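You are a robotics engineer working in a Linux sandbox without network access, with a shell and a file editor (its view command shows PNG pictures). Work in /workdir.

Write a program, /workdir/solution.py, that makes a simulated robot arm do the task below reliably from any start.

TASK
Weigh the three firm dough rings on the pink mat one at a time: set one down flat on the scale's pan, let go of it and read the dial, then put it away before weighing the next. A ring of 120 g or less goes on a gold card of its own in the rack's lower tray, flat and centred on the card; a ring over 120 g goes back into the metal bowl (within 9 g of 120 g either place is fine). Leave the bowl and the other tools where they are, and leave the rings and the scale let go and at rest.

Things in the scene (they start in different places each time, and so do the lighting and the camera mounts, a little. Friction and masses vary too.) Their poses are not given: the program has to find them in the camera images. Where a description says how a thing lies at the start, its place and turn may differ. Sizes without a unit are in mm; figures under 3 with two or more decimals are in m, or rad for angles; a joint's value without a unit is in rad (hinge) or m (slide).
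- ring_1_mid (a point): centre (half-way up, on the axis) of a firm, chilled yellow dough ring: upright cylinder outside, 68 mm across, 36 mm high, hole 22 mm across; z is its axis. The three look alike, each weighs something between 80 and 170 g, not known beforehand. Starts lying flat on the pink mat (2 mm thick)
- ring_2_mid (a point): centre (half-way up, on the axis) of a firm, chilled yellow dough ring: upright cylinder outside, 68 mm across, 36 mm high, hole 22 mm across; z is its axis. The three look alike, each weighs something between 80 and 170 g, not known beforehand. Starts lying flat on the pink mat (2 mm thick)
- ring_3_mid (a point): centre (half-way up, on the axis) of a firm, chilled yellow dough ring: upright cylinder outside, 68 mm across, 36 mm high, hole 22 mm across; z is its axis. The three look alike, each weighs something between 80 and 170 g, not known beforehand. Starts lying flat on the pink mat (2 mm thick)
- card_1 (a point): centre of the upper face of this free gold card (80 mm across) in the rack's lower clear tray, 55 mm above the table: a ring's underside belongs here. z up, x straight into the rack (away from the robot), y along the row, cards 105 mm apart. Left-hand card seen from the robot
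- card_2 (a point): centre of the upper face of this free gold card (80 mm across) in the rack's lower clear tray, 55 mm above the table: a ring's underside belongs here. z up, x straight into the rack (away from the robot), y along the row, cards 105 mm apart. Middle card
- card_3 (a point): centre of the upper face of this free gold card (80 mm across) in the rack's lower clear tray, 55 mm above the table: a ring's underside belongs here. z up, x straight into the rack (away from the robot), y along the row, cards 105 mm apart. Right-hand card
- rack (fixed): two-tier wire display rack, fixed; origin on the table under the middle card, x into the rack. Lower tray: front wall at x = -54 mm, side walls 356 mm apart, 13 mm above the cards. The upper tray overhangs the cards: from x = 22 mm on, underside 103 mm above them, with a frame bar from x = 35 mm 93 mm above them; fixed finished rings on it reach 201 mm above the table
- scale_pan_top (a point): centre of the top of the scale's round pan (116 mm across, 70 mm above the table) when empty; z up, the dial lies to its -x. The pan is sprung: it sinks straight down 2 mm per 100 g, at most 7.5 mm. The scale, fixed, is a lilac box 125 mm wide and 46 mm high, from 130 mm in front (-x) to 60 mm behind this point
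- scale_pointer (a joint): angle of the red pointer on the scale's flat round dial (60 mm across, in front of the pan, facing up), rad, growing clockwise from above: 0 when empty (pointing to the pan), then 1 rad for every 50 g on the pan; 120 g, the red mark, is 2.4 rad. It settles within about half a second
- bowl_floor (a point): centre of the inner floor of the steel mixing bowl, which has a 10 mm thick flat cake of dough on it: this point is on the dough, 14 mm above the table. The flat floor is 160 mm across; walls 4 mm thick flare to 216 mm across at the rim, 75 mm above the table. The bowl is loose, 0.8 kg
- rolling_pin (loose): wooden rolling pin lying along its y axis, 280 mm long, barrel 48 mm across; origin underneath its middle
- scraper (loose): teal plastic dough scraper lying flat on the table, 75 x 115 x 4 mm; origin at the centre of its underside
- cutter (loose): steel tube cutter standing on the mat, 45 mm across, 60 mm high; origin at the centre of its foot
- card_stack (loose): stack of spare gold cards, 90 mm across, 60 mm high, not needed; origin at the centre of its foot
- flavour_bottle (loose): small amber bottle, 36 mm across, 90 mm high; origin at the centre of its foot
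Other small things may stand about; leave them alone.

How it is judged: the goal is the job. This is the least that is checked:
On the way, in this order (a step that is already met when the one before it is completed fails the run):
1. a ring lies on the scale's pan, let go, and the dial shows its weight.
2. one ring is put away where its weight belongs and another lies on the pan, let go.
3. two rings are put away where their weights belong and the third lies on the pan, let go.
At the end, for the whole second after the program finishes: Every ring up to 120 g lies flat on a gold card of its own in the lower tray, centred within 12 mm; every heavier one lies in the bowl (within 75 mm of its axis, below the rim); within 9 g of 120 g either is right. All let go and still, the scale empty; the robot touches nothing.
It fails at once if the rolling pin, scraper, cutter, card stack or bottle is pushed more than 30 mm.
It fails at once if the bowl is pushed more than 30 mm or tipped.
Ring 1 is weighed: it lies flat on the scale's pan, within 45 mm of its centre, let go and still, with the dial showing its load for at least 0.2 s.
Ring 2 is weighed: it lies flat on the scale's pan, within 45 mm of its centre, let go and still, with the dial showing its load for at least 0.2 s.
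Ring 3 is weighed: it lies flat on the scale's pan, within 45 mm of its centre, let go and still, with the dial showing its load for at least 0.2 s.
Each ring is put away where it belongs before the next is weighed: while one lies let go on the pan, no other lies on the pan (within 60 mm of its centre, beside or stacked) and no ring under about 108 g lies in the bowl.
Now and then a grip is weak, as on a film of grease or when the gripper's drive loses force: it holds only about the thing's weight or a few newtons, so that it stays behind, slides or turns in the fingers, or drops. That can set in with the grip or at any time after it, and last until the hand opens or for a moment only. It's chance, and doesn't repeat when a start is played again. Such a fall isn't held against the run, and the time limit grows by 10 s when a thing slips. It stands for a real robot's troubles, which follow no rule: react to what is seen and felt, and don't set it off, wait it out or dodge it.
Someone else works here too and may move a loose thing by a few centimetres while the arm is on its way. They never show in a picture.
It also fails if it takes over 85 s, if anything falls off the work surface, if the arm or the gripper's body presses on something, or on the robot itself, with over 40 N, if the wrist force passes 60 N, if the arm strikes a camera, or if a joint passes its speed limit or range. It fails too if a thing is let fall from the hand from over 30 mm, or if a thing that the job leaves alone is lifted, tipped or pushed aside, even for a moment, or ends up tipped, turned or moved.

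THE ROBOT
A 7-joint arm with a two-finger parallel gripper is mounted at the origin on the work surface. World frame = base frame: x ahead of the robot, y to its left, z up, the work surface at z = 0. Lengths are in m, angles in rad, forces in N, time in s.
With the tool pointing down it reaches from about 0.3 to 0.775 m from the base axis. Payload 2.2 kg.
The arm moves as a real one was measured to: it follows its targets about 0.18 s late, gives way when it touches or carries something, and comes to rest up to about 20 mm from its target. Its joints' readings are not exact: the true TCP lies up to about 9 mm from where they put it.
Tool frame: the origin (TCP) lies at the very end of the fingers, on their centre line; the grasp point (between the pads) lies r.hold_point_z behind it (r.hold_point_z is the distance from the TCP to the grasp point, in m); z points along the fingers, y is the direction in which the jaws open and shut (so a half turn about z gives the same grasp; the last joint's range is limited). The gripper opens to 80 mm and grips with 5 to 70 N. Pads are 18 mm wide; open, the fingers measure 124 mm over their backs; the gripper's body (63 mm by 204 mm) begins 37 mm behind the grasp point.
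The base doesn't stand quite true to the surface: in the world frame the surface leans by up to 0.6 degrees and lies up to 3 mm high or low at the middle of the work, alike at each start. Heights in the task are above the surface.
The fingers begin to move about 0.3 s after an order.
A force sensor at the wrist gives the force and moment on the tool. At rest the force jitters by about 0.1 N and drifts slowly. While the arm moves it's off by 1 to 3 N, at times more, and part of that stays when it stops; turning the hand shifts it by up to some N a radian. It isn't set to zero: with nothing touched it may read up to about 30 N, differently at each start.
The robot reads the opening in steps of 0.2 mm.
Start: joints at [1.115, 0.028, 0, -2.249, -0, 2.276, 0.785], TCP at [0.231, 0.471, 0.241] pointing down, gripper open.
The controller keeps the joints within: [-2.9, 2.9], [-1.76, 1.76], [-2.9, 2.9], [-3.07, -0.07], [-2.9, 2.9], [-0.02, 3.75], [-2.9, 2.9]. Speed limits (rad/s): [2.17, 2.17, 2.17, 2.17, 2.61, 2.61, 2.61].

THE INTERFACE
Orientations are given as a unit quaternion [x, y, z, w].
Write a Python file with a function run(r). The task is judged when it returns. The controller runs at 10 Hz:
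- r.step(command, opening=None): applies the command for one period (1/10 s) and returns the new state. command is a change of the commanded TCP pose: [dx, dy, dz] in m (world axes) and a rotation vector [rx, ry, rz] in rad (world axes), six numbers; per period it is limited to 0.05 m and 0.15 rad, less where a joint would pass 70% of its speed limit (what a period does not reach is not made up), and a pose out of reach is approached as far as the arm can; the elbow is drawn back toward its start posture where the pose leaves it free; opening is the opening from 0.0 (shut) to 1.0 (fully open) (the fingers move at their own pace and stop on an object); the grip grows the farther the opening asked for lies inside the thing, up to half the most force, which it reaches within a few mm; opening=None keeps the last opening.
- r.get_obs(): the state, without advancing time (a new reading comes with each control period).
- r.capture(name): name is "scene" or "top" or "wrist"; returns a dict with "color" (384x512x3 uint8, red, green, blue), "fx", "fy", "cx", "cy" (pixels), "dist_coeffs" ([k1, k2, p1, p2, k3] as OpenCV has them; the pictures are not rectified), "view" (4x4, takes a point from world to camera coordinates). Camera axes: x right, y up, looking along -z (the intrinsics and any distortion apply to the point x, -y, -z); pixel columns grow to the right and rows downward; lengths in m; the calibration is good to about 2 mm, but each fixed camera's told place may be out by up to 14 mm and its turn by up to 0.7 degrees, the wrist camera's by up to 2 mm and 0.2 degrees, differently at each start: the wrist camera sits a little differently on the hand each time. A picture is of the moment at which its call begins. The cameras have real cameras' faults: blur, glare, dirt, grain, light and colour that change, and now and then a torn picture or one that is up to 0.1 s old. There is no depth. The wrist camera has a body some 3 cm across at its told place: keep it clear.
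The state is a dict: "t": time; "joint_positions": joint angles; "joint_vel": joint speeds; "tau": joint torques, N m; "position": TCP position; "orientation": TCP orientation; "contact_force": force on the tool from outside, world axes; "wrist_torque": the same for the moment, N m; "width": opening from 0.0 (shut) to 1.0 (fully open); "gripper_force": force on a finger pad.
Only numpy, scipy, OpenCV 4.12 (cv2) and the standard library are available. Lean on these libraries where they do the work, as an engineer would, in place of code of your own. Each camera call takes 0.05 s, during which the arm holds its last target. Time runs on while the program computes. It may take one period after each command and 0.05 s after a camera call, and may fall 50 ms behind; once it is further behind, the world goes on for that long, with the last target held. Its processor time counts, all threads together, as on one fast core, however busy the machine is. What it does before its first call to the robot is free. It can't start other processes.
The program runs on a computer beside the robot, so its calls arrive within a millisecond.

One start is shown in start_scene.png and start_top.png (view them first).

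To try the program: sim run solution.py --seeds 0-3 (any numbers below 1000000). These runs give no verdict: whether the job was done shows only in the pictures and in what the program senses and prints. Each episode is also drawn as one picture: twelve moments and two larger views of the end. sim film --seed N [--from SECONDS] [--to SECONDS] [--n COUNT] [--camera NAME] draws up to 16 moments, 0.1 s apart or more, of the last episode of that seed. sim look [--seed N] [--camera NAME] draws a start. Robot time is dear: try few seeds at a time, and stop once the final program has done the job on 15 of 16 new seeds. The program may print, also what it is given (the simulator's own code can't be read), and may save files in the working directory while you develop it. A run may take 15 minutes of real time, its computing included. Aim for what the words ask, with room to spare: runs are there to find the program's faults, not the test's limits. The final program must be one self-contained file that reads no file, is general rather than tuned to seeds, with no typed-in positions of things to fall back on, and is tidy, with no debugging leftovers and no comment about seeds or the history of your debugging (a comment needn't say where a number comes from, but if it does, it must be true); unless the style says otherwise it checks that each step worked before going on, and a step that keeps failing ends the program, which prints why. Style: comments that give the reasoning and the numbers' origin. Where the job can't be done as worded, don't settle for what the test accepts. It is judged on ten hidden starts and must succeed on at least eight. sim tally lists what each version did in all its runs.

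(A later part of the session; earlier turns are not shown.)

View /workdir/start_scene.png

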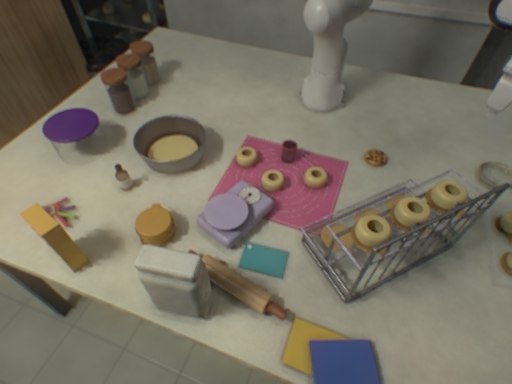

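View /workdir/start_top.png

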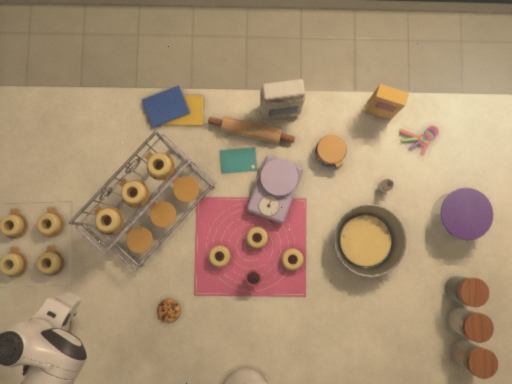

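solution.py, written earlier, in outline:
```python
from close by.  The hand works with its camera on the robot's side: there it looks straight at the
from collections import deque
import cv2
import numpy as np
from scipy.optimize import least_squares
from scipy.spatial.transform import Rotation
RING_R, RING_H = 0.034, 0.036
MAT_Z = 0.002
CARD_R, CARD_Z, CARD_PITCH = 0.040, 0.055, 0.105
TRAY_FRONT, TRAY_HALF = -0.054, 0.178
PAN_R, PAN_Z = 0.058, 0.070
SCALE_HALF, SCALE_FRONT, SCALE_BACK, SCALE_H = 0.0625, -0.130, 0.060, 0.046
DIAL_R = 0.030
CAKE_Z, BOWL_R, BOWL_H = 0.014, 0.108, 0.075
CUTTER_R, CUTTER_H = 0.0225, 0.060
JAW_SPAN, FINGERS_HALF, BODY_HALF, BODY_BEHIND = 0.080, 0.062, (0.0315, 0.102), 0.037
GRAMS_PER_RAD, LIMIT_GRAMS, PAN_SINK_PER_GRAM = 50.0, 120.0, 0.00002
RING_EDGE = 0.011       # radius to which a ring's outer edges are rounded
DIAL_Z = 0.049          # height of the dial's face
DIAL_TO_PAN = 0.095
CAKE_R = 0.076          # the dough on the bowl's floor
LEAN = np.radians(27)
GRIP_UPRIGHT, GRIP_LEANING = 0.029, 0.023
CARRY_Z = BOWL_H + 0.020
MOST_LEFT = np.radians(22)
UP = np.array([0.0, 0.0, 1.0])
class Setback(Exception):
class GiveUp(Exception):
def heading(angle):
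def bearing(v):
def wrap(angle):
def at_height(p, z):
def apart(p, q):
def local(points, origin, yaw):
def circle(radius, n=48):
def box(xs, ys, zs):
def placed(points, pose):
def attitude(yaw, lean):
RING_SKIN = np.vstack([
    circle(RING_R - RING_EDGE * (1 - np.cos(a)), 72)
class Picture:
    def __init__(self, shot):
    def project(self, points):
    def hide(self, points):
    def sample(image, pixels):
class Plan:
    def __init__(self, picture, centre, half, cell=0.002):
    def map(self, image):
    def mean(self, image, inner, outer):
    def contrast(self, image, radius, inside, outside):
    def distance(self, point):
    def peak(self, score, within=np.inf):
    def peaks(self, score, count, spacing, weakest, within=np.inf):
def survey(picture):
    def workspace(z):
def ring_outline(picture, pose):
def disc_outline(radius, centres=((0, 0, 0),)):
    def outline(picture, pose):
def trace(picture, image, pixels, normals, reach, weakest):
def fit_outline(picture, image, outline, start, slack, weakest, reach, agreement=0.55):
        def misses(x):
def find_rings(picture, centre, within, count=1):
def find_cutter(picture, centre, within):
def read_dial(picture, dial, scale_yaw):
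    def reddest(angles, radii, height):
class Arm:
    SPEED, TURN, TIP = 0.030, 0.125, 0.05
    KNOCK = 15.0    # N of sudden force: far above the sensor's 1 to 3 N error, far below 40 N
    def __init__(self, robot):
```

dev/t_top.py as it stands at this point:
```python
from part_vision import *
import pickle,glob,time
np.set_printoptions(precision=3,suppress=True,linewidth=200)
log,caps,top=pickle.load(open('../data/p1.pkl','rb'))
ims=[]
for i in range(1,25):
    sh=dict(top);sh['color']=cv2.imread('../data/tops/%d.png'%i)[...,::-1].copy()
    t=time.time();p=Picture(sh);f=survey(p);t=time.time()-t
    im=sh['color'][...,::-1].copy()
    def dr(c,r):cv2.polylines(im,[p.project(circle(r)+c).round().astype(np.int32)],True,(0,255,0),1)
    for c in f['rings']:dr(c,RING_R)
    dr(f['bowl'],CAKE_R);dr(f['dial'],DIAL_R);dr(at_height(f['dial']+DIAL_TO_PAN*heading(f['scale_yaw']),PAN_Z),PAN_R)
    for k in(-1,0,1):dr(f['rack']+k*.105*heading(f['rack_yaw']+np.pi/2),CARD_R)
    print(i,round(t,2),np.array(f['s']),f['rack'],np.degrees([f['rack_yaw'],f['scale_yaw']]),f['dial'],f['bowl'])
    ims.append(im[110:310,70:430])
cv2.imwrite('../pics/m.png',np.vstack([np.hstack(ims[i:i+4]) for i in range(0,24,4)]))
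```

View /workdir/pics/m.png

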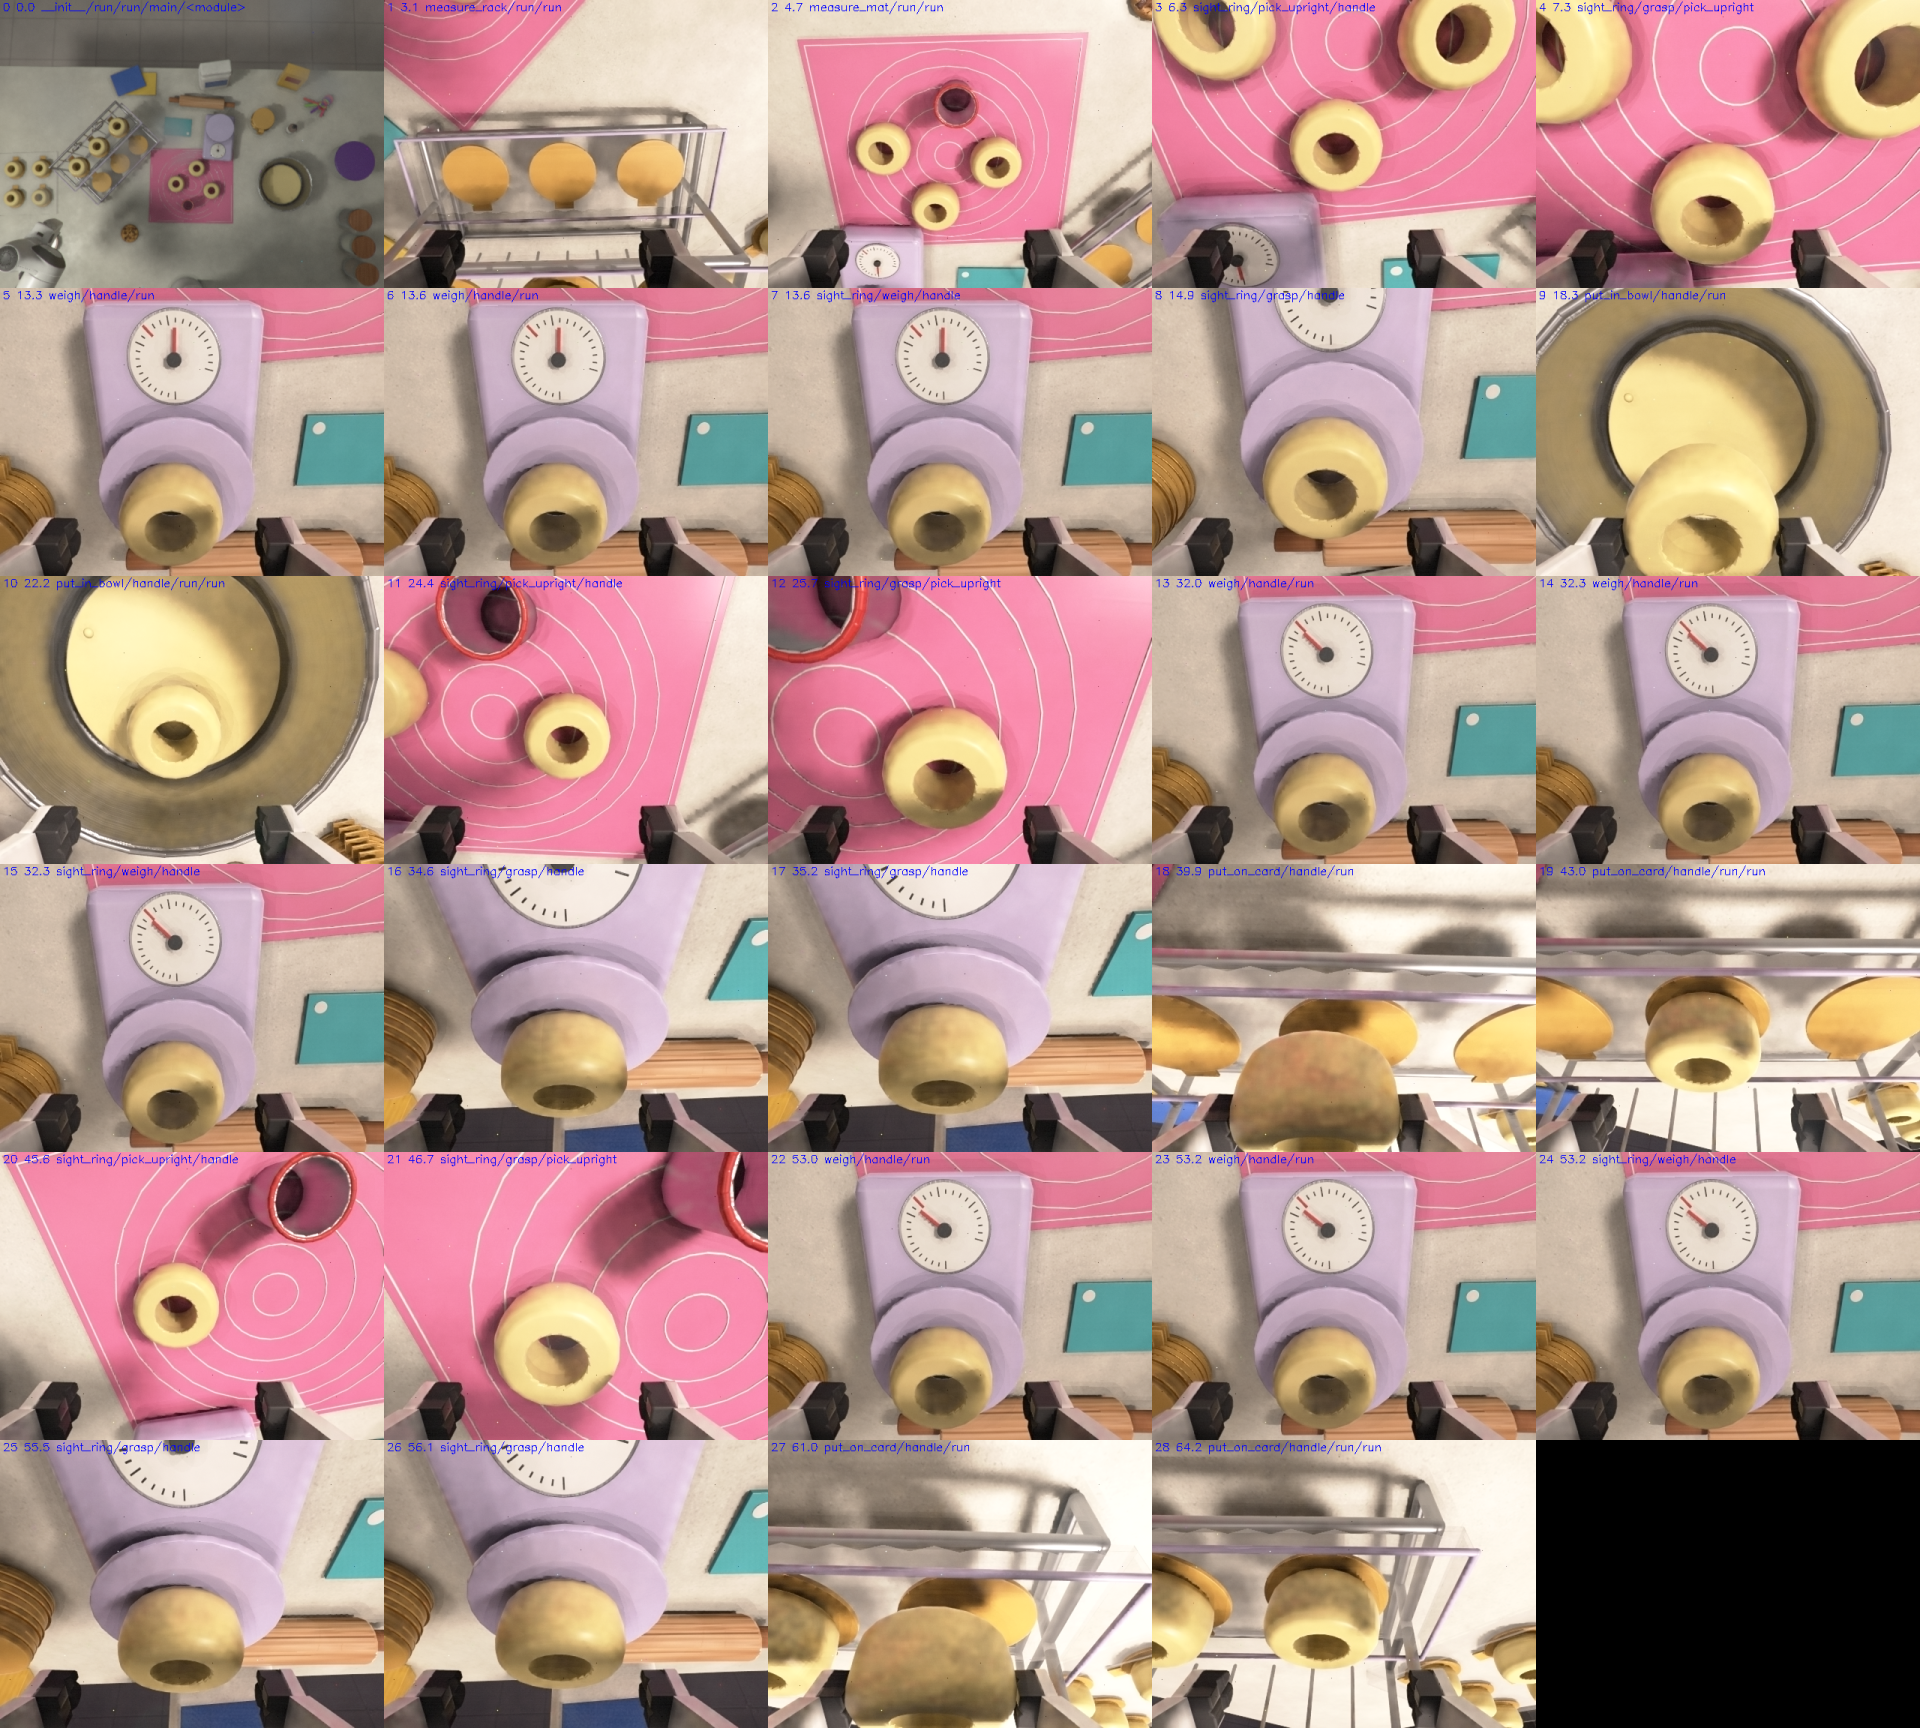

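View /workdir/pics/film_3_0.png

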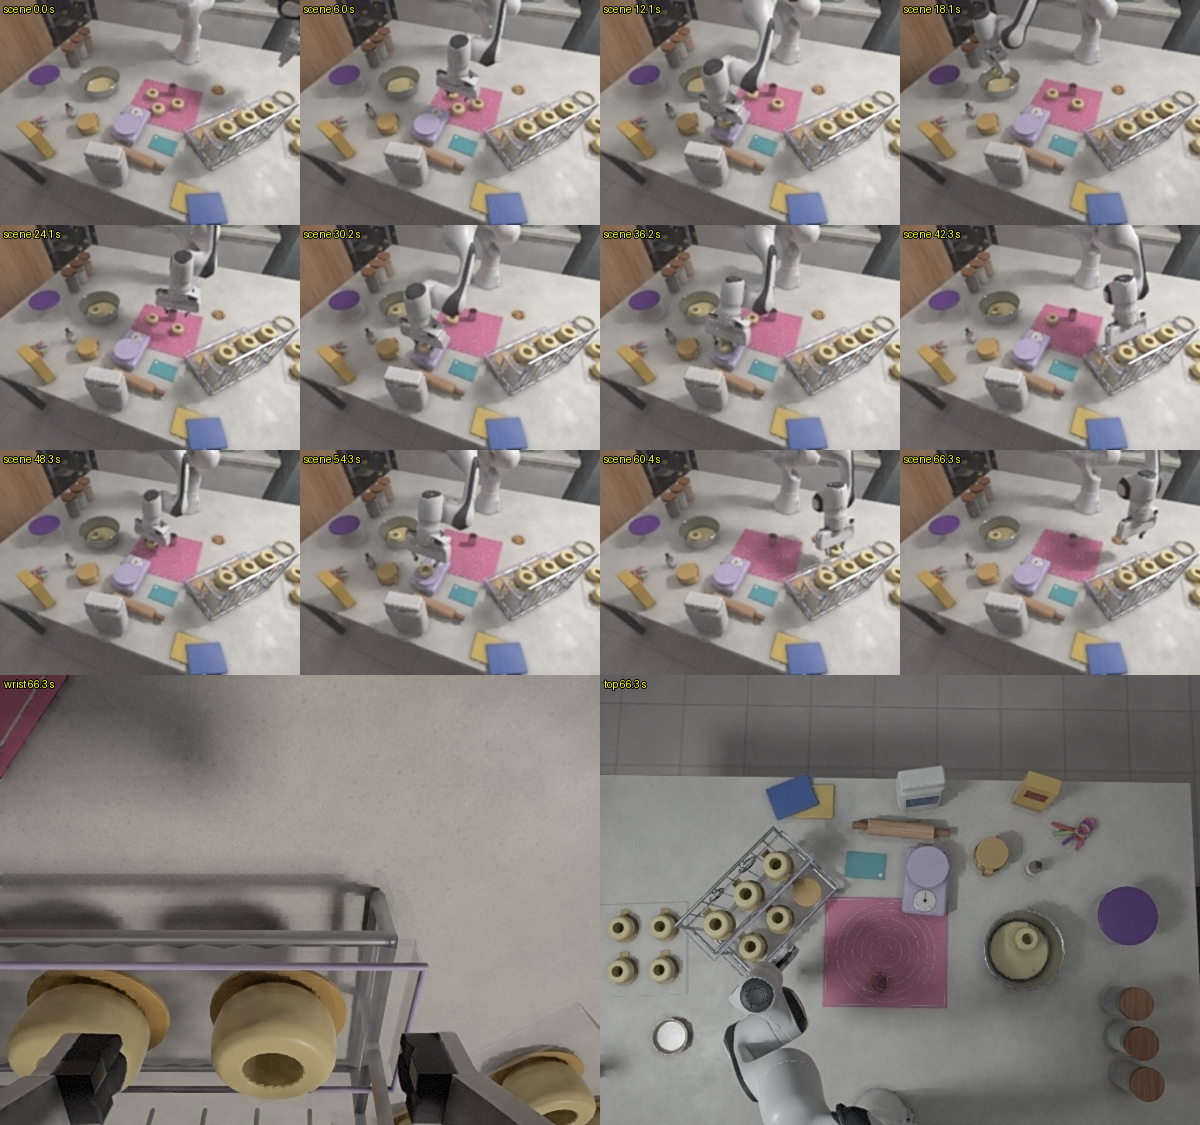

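```bash
cd /workdir/dev; cat > t2.py <<'E'
import sys;sys.path.insert(0,'..')
from solution import *
import solution as S,pickle,time
np.set_printoptions(precision=4,suppress=True,linewidth=200)
steps,shots=pickle.load(open('../data/r229772.pkl','rb'))
c=np.array([p[:3]+attitude(*p[3:]).apply(UP)*.0088+b for o,p,b,_,_ in steps]);m=np.array([s[0]['position'] for s in steps])
k=np.arange(8,len(c)-1);v=(m[k+1]-m[k-1])/2
for n in (3,4,5,6):
    A=np.stack([(c[k-i]-c[k-2]).ravel() for i in range(n+1) if i!=2]+[np.tanh(v/.001).ravel()],1);y=(m[k]-c[k-2]).ravel()
    sel=np.repeat(np.linalg.norm(v,axis=1)>.002,3)
    w=np.linalg.lstsq(A[sel],y[sel],rcond=None)[0];print(n,w,1-w[:-1].sum(),np.std((y-A@w)[sel]),np.std(y[sel]))
for i in (9,10):
    p=Picture(shots[i][1]);st=shots[10][4];im=p.light+p.yellow
    for R in (.076,.078,.080):print(i,R,fit_outline(p,im,disc_outline(R),at_height(st['bowl'],.014),(.02,.02,.02),.1,.008,.3))
    print('rim',fit_outline(p,p.yellow,disc_outline(.104),at_height(st['bowl'],.075),(.02,.02,.02),.1,.01,.3))
for i in (3,4,7,8,11,12,15,16,17,19,28,10):
    p=Picture(shots[i][1]);st=shots[i][4];print(i,st['ring'],find_rings(p,st['ring'],.05),st['dial'])
ims=[]
for i in (10,18,19,28):
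    p=Picture(shots[i][1]);ims.append(np.vstack([np.clip(128+300*p.red,0,255),np.clip(60+200*p.yellow,0,255),shots[i][1]['color'][...,1]]))
cv2.imwrite('../pics/m.png',np.hstack(ims).astype(np.uint8))
E
python3 t2.py
```

View /workdir/pics/m.png

```text
3 [ 0.5251 -1.1653 -0.2491 -0.003 ] 1.8893201541882547 0.005751083869600499 0.00619705340607472
4 [ 0.4378 -0.4911  1.3455 -0.5707 -0.0031] 0.2785390833388297 0.005660431620064915 0.00619705340607472
5 [ 0.3412 -0.289   0.3515  0.5331 -0.4092 -0.0032] 0.4723440360887724 0.005608394084502871 0.00619705340607472
6 [ 0.3306 -0.2918  0.4366  0.158   0.0157 -0.1601 -0.0032] 0.5110011782158673 0.005600654945989174 0.00619705340607472
9 0.076 [ 0.4528 -0.3937  0.0262]
9 0.078 [ 0.4545 -0.3949  0.0214]
9 0.08 [ 0.4561 -0.3963  0.0166]
rim None
10 0.076 [ 0.4538 -0.3951  0.0257]
10 0.078 [ 0.4548 -0.3959  0.0209]
10 0.08 [ 0.4557 -0.3966  0.0161]
rim [ 0.4552 -0.3963  0.0755]
3 [ 0.5234 -0.0418  0.0253] [array([ 0.5225, -0.0371,  0.0215])] [ 0.5973 -0.1278  0.049 ]
4 [ 0.5225 -0.0371  0.0215] [array([ 0.5222, -0.0355,  0.0219])] [ 0.5973 -0.1278  0.049 ]
7 [ 0.6921 -0.1344  0.088 ] [array([ 0.6904, -0.1366,  0.0858])] [ 0.5926 -0.1264  0.0508]
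8 [ 0.6904 -0.1366  0.0858] [array([ 0.69  , -0.1361,  0.0861])] [ 0.5926 -0.1264  0.0508]
11 [0.4556 0.0474 0.0203] [array([0.4578, 0.0485, 0.0214])] [ 0.5926 -0.1264  0.0508]
12 [0.4578 0.0485 0.0214] [array([0.4568, 0.0505, 0.0217])] [ 0.5926 -0.1264  0.0508]
15 [ 0.6873 -0.1339  0.0898] [array([ 0.688 , -0.1363,  0.087 ])] [ 0.5926 -0.1263  0.0508]
16 [ 0.688  -0.1363  0.087 ] [array([ 0.6879, -0.1306,  0.0888])] [ 0.5926 -0.1263  0.0508]
17 [ 0.6879 -0.1306  0.0888] [array([ 0.6874, -0.1306,  0.0889])] [ 0.5926 -0.1263  0.0508]
19 [0.5343 0.2832 0.0777] [] [ 0.5926 -0.1263  0.0508]
28 [0.456  0.3552 0.0796] [] [ 0.5927 -0.1264  0.0506]
10 [ 0.4907 -0.4118  0.0441] [] [ 0.5926 -0.1264  0.0508]
```

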